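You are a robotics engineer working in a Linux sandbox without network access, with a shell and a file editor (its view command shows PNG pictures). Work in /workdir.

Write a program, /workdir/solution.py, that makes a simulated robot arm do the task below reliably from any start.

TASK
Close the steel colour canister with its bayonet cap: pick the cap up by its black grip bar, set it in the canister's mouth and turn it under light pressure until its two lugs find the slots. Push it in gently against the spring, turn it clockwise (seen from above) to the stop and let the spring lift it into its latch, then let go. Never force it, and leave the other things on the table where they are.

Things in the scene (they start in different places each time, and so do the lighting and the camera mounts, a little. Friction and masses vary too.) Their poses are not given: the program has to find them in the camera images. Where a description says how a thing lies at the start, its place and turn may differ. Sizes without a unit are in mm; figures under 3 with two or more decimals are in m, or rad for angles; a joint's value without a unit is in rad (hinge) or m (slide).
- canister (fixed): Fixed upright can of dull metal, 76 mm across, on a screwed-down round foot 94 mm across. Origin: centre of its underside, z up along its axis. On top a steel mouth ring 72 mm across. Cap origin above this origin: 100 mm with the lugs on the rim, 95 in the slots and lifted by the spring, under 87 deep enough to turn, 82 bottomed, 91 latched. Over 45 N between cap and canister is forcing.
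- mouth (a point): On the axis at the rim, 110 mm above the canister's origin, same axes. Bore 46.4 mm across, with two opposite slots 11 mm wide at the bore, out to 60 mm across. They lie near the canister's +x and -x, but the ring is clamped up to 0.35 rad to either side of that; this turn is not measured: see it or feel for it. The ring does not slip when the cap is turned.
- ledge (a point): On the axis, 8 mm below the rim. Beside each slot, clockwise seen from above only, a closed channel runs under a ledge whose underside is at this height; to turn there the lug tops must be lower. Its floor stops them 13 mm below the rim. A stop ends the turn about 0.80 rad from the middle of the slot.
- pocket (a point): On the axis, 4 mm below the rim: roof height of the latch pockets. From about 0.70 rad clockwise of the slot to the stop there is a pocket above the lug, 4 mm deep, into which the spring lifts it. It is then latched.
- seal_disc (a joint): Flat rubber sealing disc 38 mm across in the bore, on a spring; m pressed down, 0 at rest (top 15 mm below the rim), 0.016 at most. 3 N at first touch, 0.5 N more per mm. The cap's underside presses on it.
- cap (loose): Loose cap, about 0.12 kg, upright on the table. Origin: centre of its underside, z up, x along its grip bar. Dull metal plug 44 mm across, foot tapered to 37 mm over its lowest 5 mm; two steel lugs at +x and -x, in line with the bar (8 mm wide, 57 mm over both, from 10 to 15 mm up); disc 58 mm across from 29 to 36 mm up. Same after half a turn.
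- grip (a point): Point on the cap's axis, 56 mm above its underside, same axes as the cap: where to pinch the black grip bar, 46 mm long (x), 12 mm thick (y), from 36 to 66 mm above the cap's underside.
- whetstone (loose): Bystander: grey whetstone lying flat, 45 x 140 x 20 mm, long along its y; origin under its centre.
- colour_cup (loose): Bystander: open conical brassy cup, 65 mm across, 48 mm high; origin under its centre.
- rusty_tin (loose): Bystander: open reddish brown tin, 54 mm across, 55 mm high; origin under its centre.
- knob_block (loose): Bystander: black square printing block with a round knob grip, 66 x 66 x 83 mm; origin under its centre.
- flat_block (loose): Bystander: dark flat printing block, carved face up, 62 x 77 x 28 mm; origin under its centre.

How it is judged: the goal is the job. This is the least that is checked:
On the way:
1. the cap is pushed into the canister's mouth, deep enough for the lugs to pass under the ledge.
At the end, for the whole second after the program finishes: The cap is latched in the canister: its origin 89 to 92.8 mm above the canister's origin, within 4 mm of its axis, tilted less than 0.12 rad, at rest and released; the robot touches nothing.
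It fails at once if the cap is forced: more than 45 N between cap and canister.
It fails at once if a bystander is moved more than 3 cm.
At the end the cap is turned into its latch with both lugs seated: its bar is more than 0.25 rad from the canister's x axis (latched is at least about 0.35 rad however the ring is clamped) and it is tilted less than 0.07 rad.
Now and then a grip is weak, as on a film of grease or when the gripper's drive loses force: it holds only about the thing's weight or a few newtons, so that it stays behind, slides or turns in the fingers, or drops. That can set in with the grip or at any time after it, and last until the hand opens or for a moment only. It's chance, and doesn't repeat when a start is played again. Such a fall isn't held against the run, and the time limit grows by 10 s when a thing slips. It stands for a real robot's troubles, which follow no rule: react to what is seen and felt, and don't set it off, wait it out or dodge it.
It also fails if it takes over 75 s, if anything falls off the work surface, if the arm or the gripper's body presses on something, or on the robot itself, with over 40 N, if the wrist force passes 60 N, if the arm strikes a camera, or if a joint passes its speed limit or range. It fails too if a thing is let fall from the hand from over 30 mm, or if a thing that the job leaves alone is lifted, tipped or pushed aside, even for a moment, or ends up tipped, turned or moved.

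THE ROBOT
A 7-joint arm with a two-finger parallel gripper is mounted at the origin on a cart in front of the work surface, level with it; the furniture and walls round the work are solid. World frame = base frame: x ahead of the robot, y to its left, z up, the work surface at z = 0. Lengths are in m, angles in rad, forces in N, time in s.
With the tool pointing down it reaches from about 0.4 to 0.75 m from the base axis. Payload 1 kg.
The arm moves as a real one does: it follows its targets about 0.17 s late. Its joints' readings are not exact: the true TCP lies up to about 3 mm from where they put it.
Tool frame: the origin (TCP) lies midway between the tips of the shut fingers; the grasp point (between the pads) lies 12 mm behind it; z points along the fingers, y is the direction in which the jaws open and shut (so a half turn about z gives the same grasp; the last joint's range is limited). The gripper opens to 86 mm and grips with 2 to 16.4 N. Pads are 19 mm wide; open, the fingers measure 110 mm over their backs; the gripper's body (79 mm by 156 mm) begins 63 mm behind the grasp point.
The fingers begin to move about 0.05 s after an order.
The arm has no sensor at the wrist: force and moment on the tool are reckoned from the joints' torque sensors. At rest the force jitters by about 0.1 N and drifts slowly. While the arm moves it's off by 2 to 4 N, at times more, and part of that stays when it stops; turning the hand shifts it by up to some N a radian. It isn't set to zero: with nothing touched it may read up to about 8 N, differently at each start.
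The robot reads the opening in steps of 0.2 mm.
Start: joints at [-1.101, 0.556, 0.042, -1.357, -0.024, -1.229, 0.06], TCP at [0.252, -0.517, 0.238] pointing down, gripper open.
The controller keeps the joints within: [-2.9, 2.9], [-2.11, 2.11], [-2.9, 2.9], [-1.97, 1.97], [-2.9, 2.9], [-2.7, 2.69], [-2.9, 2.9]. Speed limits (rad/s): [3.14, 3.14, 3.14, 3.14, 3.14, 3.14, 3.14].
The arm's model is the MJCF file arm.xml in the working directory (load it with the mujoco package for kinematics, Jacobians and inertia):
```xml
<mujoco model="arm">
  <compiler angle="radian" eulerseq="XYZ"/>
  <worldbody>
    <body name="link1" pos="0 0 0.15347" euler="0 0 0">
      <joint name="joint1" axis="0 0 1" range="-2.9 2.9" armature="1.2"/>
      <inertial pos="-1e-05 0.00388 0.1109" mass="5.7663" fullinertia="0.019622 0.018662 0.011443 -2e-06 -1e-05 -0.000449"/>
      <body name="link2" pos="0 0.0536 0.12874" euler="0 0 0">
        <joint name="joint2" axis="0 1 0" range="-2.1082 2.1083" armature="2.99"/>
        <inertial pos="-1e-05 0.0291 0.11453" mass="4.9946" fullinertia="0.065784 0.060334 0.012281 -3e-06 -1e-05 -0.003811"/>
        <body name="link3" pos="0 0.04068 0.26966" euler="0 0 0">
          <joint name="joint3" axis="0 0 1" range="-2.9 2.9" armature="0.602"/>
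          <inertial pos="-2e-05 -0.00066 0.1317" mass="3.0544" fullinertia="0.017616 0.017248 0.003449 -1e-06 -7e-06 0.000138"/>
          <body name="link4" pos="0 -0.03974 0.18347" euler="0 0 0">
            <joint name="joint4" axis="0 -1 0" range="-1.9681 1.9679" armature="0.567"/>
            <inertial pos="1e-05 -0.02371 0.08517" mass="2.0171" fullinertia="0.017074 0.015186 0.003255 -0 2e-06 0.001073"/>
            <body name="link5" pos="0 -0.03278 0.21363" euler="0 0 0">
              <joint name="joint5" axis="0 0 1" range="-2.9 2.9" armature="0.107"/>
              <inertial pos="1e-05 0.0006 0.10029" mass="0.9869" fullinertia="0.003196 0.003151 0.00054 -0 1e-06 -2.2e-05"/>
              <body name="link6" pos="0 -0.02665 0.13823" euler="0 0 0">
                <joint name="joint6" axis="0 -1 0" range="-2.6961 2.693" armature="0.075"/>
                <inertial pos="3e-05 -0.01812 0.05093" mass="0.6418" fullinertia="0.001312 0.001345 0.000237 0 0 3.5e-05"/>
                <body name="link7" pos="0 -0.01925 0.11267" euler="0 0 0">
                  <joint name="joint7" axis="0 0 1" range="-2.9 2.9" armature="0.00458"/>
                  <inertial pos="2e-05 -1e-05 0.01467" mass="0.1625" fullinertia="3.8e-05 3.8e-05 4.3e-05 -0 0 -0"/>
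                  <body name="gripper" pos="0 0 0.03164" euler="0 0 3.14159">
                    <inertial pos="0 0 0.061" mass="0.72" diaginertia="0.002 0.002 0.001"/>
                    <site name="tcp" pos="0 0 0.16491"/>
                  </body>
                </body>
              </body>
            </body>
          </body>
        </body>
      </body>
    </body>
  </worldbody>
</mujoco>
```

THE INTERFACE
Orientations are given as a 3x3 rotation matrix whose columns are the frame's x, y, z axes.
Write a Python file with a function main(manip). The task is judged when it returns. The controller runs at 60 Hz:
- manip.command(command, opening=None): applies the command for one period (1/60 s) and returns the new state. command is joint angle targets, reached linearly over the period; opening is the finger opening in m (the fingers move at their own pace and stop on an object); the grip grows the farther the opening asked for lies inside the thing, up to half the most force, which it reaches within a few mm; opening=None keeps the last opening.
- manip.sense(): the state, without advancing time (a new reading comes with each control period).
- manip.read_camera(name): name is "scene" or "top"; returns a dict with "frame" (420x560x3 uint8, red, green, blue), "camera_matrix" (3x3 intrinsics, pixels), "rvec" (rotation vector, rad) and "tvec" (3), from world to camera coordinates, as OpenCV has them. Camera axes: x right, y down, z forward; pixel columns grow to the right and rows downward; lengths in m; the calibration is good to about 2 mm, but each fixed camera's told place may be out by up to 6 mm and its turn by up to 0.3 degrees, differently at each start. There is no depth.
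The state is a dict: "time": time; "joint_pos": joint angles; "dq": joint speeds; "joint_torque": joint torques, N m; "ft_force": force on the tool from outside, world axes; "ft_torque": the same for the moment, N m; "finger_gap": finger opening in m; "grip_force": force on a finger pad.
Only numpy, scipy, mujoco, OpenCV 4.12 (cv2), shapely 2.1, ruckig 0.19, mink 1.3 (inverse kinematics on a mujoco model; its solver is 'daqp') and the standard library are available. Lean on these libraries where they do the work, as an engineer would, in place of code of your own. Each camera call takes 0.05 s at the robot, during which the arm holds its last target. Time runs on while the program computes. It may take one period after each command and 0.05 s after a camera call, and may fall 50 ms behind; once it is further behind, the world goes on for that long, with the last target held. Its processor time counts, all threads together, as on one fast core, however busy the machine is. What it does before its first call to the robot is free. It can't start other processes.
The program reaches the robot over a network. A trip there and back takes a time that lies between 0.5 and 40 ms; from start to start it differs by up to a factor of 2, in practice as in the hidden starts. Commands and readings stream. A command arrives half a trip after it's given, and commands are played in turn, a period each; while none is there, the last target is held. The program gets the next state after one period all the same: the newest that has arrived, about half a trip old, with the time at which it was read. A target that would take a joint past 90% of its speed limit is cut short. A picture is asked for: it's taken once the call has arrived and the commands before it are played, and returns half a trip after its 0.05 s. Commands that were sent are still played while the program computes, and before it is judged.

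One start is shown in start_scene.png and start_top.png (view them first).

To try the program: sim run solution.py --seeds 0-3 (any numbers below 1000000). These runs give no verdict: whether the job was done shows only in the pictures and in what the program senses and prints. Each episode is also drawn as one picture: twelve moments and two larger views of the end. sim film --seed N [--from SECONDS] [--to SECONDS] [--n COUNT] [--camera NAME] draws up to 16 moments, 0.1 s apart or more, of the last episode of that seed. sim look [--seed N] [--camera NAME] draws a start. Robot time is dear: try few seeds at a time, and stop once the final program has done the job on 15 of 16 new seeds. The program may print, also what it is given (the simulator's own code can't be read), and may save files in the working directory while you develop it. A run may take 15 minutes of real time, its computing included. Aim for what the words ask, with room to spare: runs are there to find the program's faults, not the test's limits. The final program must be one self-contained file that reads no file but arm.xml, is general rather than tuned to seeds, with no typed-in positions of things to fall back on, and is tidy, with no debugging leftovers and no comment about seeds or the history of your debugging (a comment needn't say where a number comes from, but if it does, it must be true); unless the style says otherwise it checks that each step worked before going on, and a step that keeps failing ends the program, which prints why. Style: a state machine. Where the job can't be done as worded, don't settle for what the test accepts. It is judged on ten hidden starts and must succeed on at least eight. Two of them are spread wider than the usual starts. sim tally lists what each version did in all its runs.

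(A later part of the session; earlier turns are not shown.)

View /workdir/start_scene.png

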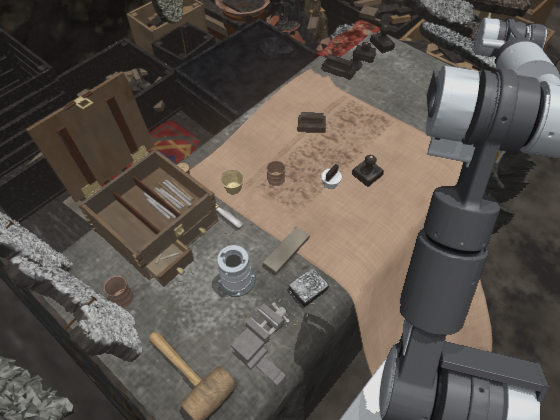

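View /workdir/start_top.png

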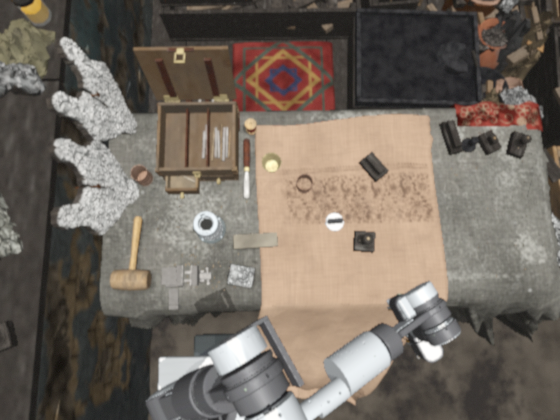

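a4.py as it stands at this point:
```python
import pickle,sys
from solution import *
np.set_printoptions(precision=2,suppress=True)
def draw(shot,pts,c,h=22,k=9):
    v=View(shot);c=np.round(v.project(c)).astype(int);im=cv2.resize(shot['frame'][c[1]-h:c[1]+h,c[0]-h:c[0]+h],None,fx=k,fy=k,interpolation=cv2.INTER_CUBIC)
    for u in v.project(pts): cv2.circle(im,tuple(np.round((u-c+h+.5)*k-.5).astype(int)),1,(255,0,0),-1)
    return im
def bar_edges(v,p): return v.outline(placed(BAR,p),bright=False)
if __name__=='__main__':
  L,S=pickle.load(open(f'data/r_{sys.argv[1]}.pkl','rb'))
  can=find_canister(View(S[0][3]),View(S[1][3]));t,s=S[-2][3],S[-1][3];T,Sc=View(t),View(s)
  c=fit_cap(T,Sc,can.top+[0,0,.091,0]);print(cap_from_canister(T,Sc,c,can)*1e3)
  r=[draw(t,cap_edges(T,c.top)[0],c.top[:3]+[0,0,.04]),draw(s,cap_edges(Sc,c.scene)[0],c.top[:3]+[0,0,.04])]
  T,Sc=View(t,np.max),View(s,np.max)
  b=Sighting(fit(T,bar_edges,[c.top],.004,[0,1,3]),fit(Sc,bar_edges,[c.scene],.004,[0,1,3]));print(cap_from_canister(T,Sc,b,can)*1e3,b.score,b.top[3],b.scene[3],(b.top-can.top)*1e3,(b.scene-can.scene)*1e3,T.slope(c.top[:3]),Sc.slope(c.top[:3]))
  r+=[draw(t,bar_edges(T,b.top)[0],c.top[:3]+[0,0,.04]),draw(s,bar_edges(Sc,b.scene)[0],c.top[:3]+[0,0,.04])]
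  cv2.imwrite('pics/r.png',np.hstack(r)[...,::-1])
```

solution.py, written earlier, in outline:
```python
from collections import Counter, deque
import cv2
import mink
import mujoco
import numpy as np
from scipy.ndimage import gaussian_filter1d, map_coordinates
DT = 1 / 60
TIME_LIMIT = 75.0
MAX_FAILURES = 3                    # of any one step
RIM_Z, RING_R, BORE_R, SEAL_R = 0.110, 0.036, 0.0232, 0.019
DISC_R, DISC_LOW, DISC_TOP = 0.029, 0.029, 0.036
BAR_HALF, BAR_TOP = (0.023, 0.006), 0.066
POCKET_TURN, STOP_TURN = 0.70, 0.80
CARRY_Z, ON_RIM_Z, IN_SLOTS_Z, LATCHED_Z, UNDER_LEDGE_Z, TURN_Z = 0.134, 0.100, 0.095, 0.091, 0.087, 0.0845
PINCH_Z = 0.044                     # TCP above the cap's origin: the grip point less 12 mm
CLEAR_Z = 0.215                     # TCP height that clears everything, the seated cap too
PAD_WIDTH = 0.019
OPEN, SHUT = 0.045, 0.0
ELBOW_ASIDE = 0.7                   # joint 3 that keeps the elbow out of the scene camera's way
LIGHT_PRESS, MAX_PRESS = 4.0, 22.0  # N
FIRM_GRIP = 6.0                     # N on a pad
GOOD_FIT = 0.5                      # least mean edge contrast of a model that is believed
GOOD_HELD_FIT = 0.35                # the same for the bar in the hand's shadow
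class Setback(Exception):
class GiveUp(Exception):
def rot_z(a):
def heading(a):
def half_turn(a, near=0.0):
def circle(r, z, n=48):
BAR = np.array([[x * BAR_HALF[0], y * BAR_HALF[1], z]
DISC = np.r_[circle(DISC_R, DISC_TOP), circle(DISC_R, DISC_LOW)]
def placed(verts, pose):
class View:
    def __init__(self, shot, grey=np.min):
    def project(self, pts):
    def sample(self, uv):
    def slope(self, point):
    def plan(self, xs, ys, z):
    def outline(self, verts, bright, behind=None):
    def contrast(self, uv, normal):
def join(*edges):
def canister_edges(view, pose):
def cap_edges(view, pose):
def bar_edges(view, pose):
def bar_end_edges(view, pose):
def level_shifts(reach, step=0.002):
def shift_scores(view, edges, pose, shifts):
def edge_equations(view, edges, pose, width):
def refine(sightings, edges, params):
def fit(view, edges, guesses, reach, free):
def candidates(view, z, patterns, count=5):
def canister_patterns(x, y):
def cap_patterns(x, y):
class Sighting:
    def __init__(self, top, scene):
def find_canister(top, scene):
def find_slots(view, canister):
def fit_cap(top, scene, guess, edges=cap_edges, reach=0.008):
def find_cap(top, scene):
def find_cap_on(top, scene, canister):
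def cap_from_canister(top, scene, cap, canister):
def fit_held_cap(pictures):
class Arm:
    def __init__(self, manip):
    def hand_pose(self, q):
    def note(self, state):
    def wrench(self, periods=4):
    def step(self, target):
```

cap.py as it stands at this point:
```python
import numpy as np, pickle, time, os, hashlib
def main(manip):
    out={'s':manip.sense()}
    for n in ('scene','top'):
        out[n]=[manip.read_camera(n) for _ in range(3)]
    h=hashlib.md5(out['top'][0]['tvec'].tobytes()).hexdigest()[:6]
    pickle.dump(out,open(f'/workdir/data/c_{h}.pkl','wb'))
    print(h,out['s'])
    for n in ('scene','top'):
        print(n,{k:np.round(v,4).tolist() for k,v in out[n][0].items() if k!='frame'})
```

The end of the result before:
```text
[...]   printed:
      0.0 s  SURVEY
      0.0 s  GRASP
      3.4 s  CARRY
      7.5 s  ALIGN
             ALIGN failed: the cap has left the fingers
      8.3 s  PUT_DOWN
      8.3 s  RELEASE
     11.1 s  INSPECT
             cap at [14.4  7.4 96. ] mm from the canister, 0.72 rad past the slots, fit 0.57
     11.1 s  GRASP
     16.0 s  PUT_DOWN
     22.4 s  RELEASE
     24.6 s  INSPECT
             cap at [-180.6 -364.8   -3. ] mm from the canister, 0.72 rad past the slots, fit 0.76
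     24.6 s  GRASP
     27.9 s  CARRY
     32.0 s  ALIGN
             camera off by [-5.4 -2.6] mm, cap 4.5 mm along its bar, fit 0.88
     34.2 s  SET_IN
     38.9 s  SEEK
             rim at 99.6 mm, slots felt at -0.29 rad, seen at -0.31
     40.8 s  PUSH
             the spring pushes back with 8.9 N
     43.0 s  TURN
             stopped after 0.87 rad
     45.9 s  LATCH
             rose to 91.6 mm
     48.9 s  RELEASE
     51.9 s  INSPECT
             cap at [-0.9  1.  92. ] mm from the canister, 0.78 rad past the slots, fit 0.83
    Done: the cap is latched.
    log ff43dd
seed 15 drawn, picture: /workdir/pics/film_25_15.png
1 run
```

```bash
cd /workdir; python - <<'E'
import pickle
from solution import *
from a4 import draw
L,S=pickle.load(open('data/r_7db2e7.pkl','rb'))
cv2.imwrite('pics/p.png',cv2.resize(np.hstack([S[0][3]['frame'],S[1][3]['frame']]),None,fx=1.6,fy=1.6)[...,::-1])
V=View(S[0][3]),View(S[1][3])
for g in candidates(V[0],DISC_TOP,cap_patterns,8):
    t=fit(V[0],cap_edges,[np.r_[g[:3],y] for y in np.arange(12)*np.pi/12],.008,[0,1,3]);print(g,t,fit_cap(*V,g).score)
r=[]
for h in('c4e967','655af9','c6a172','bcd842'):
    L,S=pickle.load(open(f'data/r_{h}.pkl','rb'));can=find_canister(View(S[0][3]),View(S[1][3]));V=View(S[-2][3]),View(S[-1][3]);c=find_cap_on(*V,can)
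    print(h,(c.top-can.top)[:2]*1e3,(c.scene-can.scene)[:2]*1e3)
    r.append(np.vstack([draw(S[-2+k][3],np.r_[bar_edges(V[k],p)[0],placed(circle(RING_R,RIM_Z),q)],p[:3]+[0,0,.03],h=24,k=9) for k,(p,q) in enumerate(((c.top,can.top),(c.scene,can.scene)))]))
cv2.imwrite('pics/r.png',np.hstack(r)[...,::-1])
E
```

View /workdir/pics/p.png

View /workdir/pics/r.png

```text
[ 0.85 -0.02  0.    0.  ] (array([ 0.85, -0.02,  0.  ,  0.11]), np.float32(0.38425562)) 0.34427646
[0.39 0.13 0.   0.  ] (array([0.39, 0.12, 0.  , 1.27]), np.float32(0.14232372)) 0.14232372
[ 0.8  -0.02  0.    0.  ] (array([ 0.8 , -0.02,  0.  , -0.05]), np.float32(0.28722477)) 0.28722477
[0.39 0.04 0.   0.  ] (array([0.4 , 0.04, 0.  , 2.89]), np.float32(0.25049144)) 0.25049144
[ 0.35 -0.2   0.    0.  ] (array([ 0.34, -0.18,  0.  ,  1.66]), np.float32(0.060009677)) 0.060009677
[0.81 0.5  0.   0.  ] (array([0.82, 0.51, 0.  , 1.72]), np.float32(0.16959822)) 0.12170001
[ 0.66 -0.09  0.    0.  ] (array([ 0.66, -0.09,  0.  , -0.02]), np.float32(0.26034167)) 0.19025384
[0.58 0.47 0.   0.  ] (array([0.58, 0.48, 0.  , 1.9 ]), np.float32(0.23931412)) 0.081737
c4e967 [-0.81  2.12] [-0.3  -0.24]
655af9 [-0.34  3.04] [-0.16  0.95]
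c6a172 [-2.21  1.15] [-0.86  0.41]
bcd842 [-1.49 -0.22] [-0.81  0.27]
```

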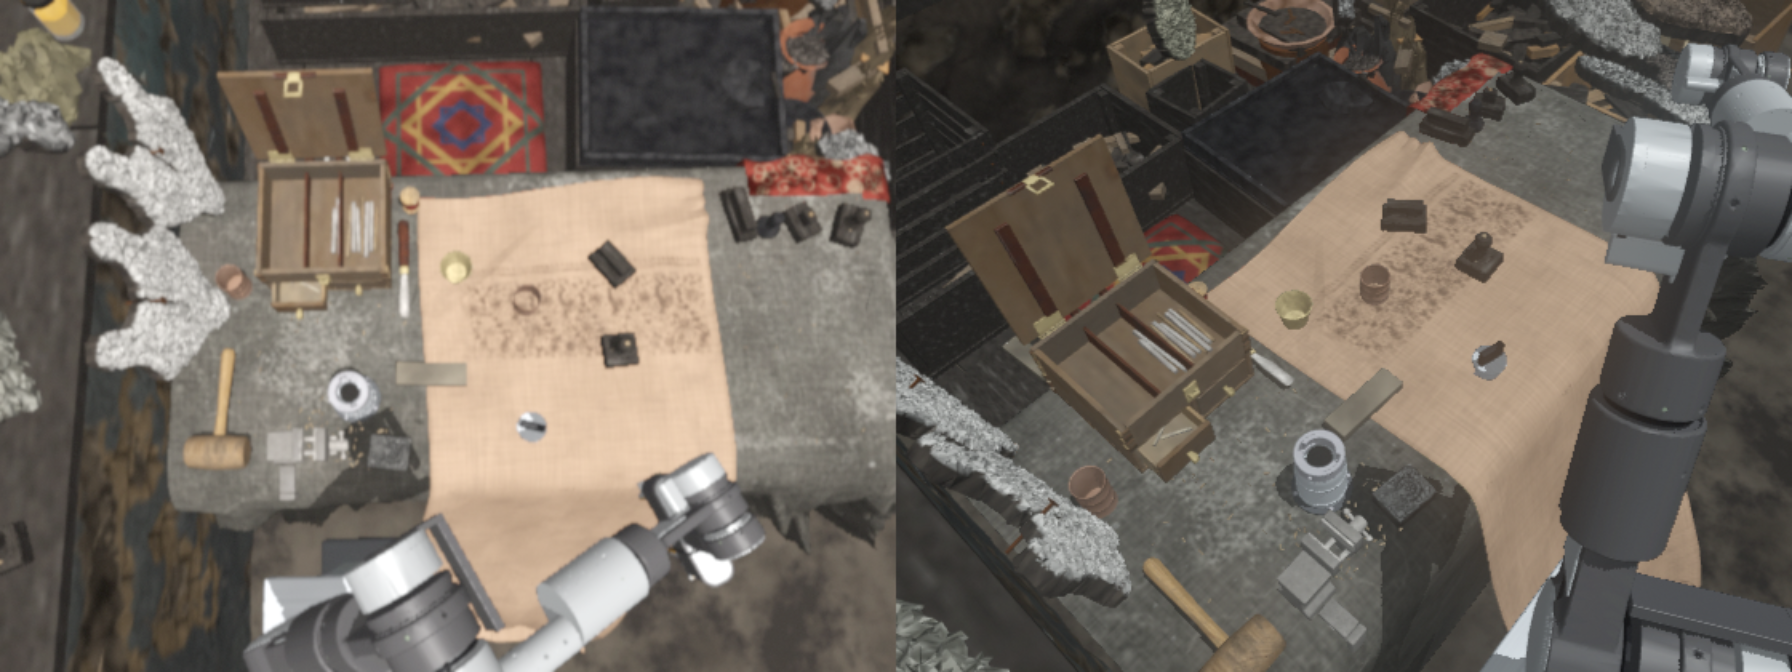

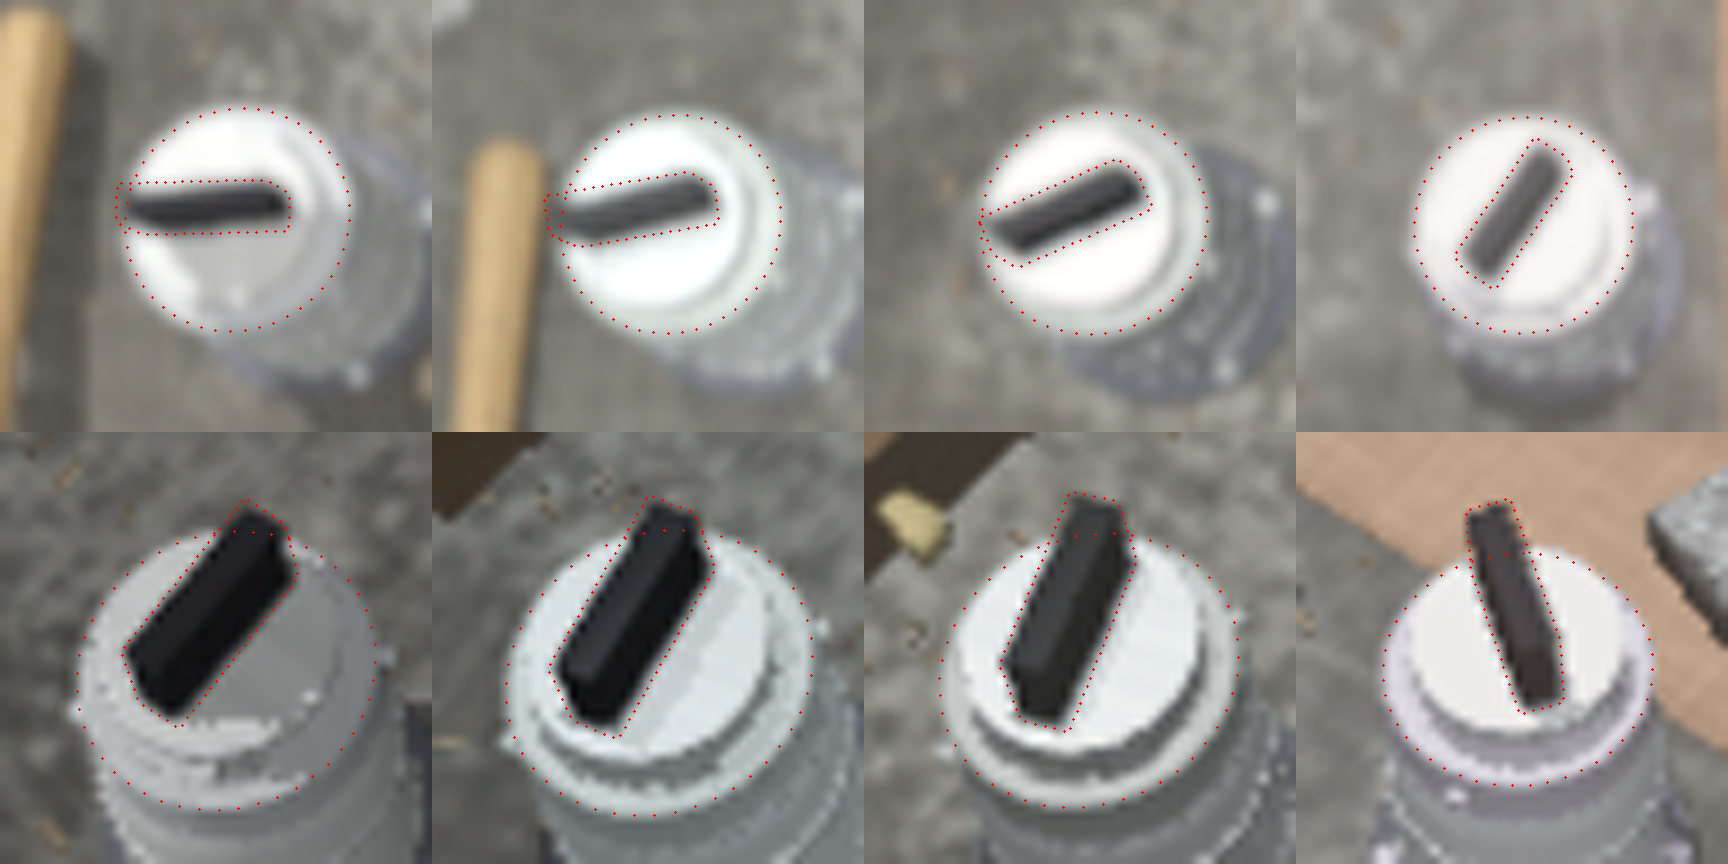

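```bash
cd /workdir; cat > cap.py <<'E'
import pickle, hashlib
def main(manip):
    out={n:[manip.read_camera(n)] for n in ('top','scene')}
    h=hashlib.md5(out['top'][0]['tvec'].tobytes()).hexdigest()[:6]
    pickle.dump(out,open(f'/workdir/data/c_{h}.pkl','wb')); print(h)
E
sim run cap.py --seeds 100-139 | grep -A2 '^seed' | grep -v peaks | head -5
python - <<'E'
import pickle,glob,os
for f in glob.glob('data/r_*'):
    L,S=pickle.load(open(f,'rb'));g=f.replace('/r_','/c_')
    if not os.path.exists(g): pickle.dump({'top':[S[0][3]],'scene':[S[1][3]]},open(g,'wb'))
E
cat > a8.py <<'E'
import pickle,glob,time
from solution import *
from a4 import draw
np.set_printoptions(precision=3,suppress=True,linewidth=200)
T=[]
for i,f in enumerate(sorted(glob.glob('data/c_*'))):
    d=pickle.load(open(f,'rb'));sh=[d[n][0] for n in('top','scene')];V=[View(s) for s in sh]
    t=time.time();can=find_canister(*V);cap=find_cap(*V);sl=find_slots(V[1],can.scene)
    print(i,f[7:13],f'{can.score:.2f} {cap.score:.2f} slot {sl:.2f} {find_slots(V[0],can.top):.2f}',can.mean[:2],cap.mean[:2],((can.scene-can.top)[:2]*1e3).round(1),((cap.scene-cap.top)[:2]*1e3).round(1),round(cap.scene[3]-cap.top[3],2),round(time.time()-t,2))
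    ln=np.array([[r*np.cos(sl),r*np.sin(sl),.11] for r in(-.034,-.032,.032,.034)])
    im=np.vstack([np.hstack([draw(s,placed(np.r_[circle(RING_R,RIM_Z,16),ln],p),p[:3]+[0,0,.11],h=19,k=3) for s,p in zip(sh,(can.top,can.scene))]),np.hstack([draw(s,placed(BAR,p),p[:3]+[0,0,.04],h=19,k=3) for s,p in zip(sh,(cap.top,cap.scene))])])
    cv2.putText(im,str(i),(2,14),0,.5,(0,255,0));T.append(im)
while len(T)%8:T.append(T[0]*0)
cv2.imwrite('pics/r.png',np.vstack([np.hstack(T[i:i+8]) for i in range(0,len(T),8)])[...,::-1])
E
python a8.py
```

View /workdir/pics/r.png

```text
seed 100: ran (1.42 s)
  printed:
--
seed 101: ran (1.43 s)
  printed:
0 12029f 0.80 0.76 slot -0.10 -0.03 [ 0.536 -0.015] [ 0.578 -0.201] [-7.7 -9.9] [ -7.5 -10.2] 0.02 0.26
1 1271c8 0.75 0.81 slot 0.38 0.31 [0.512 0.03 ] [ 0.57  -0.266] [-0.7 -3. ] [ 1.8 -3.2] -0.09 0.27
2 16f6ac 0.69 0.79 slot 0.63 0.59 [0.56  0.117] [ 0.452 -0.294] [-6.2  3.7] [-6.2  4.3] -0.04 0.28
3 1ec103 0.84 0.80 slot -0.56 -0.52 [ 0.505 -0.06 ] [ 0.527 -0.192] [ 4.2 -3.8] [ 5.2 -4.9] 0.03 0.28
4 24e927 0.72 0.78 slot 0.28 0.24 [0.537 0.107] [ 0.524 -0.13 ] [ 6.  -4.9] [ 7.3 -4.7] 0.03 0.29
5 27b958 0.76 0.75 slot -0.21 -0.14 [0.484 0.01 ] [ 0.369 -0.318] [-6.4 -1.2] [-1.9 -3. ] 0.01 0.29
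6 336599 0.75 0.79 slot -0.49 -0.42 [ 0.487 -0.028] [ 0.455 -0.226] [ 3.8 -0.1] [ 6.3 -2.6] 0.1 0.29
7 375281 0.50 0.72 slot -0.56 -0.42 [ 0.526 -0.017] [ 0.511 -0.385] [-2.9  4.4] [-0.2  3. ] -0.05 0.29
8 4352e7 0.81 0.73 slot -0.35 -0.31 [0.567 0.121] [ 0.545 -0.374] [-1.2 -5.7] [ 1.8 -7.4] -0.05 0.3
9 4358db 0.73 0.79 slot 0.52 0.49 [0.514 0.083] [ 0.523 -0.139] [ 3.7 -5.5] [ 4.5 -6.2] 0.06 0.27
10 43a40f 0.79 0.81 slot -0.63 -0.49 [ 0.545 -0.056] [ 0.575 -0.344] [4.1 2.3] [ 4.7 -0.2] -0.01 0.28
11 45b139 0.55 0.72 slot -0.45 -0.35 [0.528 0.029] [ 0.552 -0.358] [-0.3  0.2] [0.6 0.8] 0.02 0.28
12 45b1dd 0.70 0.76 slot -0.38 -0.35 [ 0.57  -0.052] [ 0.482 -0.167] [-3.3  1.7] [-1.3  2.3] 0.04 0.27
13 473e68 0.70 0.74 slot 0.07 -0.03 [ 0.548 -0.065] [ 0.449 -0.322] [-9.1 -5.2] [-6.9 -5.4] -0.03 0.27
14 48ba74 0.67 0.36 slot 0.28 0.31 [0.553 0.002] [ 0.833 -0.024] [4.4 3.9] [-30.9  18.2] -0.06 0.28
15 52482d 0.77 0.81 slot 0.07 0.07 [ 0.609 -0.035] [ 0.469 -0.194] [-2.6 -3. ] [-1.  -3.7] 0.02 0.27
16 5447a0 0.80 0.79 slot -0.07 -0.17 [ 0.483 -0.021] [ 0.478 -0.439] [ 2.2 15.7] [ 3.  17.3] -0.02 0.28
17 56632e 0.71 0.77 slot 0.52 0.56 [0.524 0.143] [ 0.42 -0.3 ] [-4.8  1.6] [-5.2  2.4] 0.01 0.27
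18 57b2ac 0.68 0.79 slot -0.03 0.00 [ 0.604 -0.017] [ 0.567 -0.359] [-1.5  5.3] [0.4 4. ] 0.01 0.27
19 655af9 0.79 0.79 slot -0.49 -0.49 [0.543 0.154] [ 0.439 -0.21 ] [-6.5 -2.7] [-5.5 -2.9] -0.06 0.29
20 6a8a54 0.71 0.77 slot -0.17 -0.17 [0.564 0.131] [ 0.492 -0.369] [9.1 1.5] [9.2 1.6] 0.09 0.27
21 6b57ff 0.78 0.84 slot -0.07 0.00 [0.583 0.012] [ 0.626 -0.342] [-0.3 -7.8] [ 1.6 -9.5] -0.1 0.27
22 6f39b1 0.76 0.80 slot 0.38 0.31 [ 0.533 -0.012] [ 0.635 -0.244] [-5.6  8.2] [-4.   7.9] -0.1 0.29
23 7112d0 0.66 0.69 slot 0.17 0.21 [0.557 0.045] [ 0.49  -0.324] [3.5 9.1] [ 3.6 10.6] 0.03 0.28
24 7525a3 0.75 0.81 slot 0.31 0.17 [0.498 0.015] [ 0.548 -0.143] [-7.2 -1.1] [-4.9 -2.4] 0.05 0.27
25 7caf0c 0.79 0.80 slot -0.07 -0.21 [ 0.461 -0.078] [ 0.539 -0.223] [1.4 5.3] [3.3 4.3] -0.03 0.28
26 7db2e7 0.69 0.34 slot 0.38 0.38 [ 0.482 -0.006] [ 0.832 -0.015] [ 2.2 -1.4] [-30.2  11.7] -0.07 0.28
27 7de55a 0.81 0.78 slot 0.21 0.17 [0.49  0.025] [ 0.589 -0.316] [2.4 3.6] [3.1 3.7] -0.01 0.29
28 83a280 0.83 0.76 slot 0.10 0.14 [0.525 0.037] [ 0.545 -0.203] [1.5 6.7] [2.  4.5] 0.05 0.26
29 86fbee 0.73 0.79 slot -0.17 -0.24 [ 0.555 -0.04 ] [ 0.547 -0.315] [-11.6  -0.1] [-10.    0.3] -0.03 0.27
30 87d476 0.78 0.70 slot -0.24 -0.24 [ 0.604 -0.002] [ 0.504 -0.322] [-10.3   7. ] [-8.6  9.1] -0.02 0.27
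31 918c12 0.75 0.76 slot 0.00 0.00 [0.549 0.003] [ 0.563 -0.121] [-6.4 -7.6] [-6.2 -8.3] -0.08 0.28
32 9277e1 0.69 0.82 slot 0.07 0.07 [ 0.59 -0.04] [ 0.599 -0.327] [-6.7  6.4] [-5.4  6. ] -0.09 0.3
33 933992 0.79 0.83 slot 0.28 0.21 [ 0.515 -0.109] [ 0.508 -0.408] [ 5.7 13.3] [ 7.6 11.9] -0.03 0.27
34 a4bd4f 0.63 0.78 slot 0.10 0.14 [0.531 0.086] [ 0.455 -0.189] [-0.7  9.5] [0.8 8.5] 0.03 0.28
35 a7a71f 0.72 0.74 slot 0.10 0.14 [ 0.501 -0.007] [ 0.527 -0.26 ] [2.3 0.1] [4.1 0.4] 0.05 0.27
36 ab1304 0.68 0.79 slot -0.38 -0.38 [0.522 0.022] [ 0.515 -0.24 ] [ 5.8 -0.7] [ 6.3 -2. ] -0.13 0.3
37 ad6c81 0.77 0.83 slot -0.31 -0.31 [0.558 0.044] [ 0.398 -0.327] [-7.9  2.1] [-7.1  0.4] -0.02 0.28
38 b4fc2d 0.75 0.81 slot -0.28 -0.24 [ 0.548 -0.026] [ 0.593 -0.242] [ 2.7 -0.4] [ 5.3 -2.7] -0.01 0.28
39 b82c63 0.73 0.79 slot -0.07 -0.07 [0.518 0.098] [ 0.362 -0.325] [ 5.1 -4.5] [ 6.9 -7.9] 0.01 0.27
40 b9f1b7 0.71 0.79 slot -0.66 -0.66 [0.58  0.039] [ 0.45  -0.334] [ 2.4 -9.2] [  3.3 -11.8] 0.05 0.28
41 bc3a75 0.78 0.79 slot 0.56 0.52 [ 0.542 -0.039] [ 0.408 -0.403] [ -2.7 -15.6] [ -2.1 -18.8] -0.02 0.27
42 bcd842 0.75 0.79 slot 0.28 0.24 [ 0.531 -0.087] [ 0.449 -0.337] [5.  2.4] [5.4 1.5] 0.02 0.27
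43 c4e967 0.77 0.68 slot -0.63 -0.63 [0.494 0.137] [ 0.521 -0.436] [2.2 0.3] [ 3.6 -1.9] 0.01 0.27
44 c6a172 0.78 0.77 slot -0.35 -0.42 [0.545 0.107] [ 0.465 -0.388] [-6.6  1.5] [-8.4  4.4] 0.04 0.26
45 caa269 0.85 0.80 slot 0.10 0.07 [ 0.491 -0.002] [ 0.46  -0.286] [-6.6 -2.7] [-6.6 -3.4] 0.04 0.28
46 d2a453 0.69 0.54 slot 0.03 0.07 [0.572 0.001] [ 0.461 -0.309] [-7.7 -4.5] [-5.5 -3. ] -0.03 0.28
47 d4b8fe 0.78 0.80 slot -0.07 -0.03 [0.556 0.042] [ 0.456 -0.216] [ -4.7 -11.8] [ -3.3 -15.4] 0.05 0.28
48 d5d128 0.80 0.80 slot -0.56 -0.63 [0.55  0.004] [ 0.51  -0.182] [1.  6.5] [2.6 5.9] 0.04 0.29
49 dae4de 0.80 0.76 slot -0.03 0.00 [ 0.561 -0.016] [ 0.594 -0.352] [4.3 4.9] [3.8 1.9] 0.1 0.26
50 e16ab9 0.78 0.74 slot -0.03 -0.03 [ 0.557 -0.021] [ 0.475 -0.302] [-10.3  -2.2] [-9.2 -1.9] 0.07 0.28
51 e5ef3b 0.73 0.79 slot -0.24 -0.17 [ 0.56  -0.071] [ 0.533 -0.34 ] [2.  4.6] [3.7 3.3] -0.02 0.27
52 f8079a 0.73 0.82 slot -0.03 0.10 [ 0.574 -0.041] [ 0.474 -0.284] [2.  6.7] [5.1 6.7] -0.06 0.28
53 ff43dd 0.79 0.76 slot -0.31 -0.24 [0.569 0.056] [ 0.392 -0.307] [-3.3 -4.2] [-3.9 -1.6] 0.05 0.29
```

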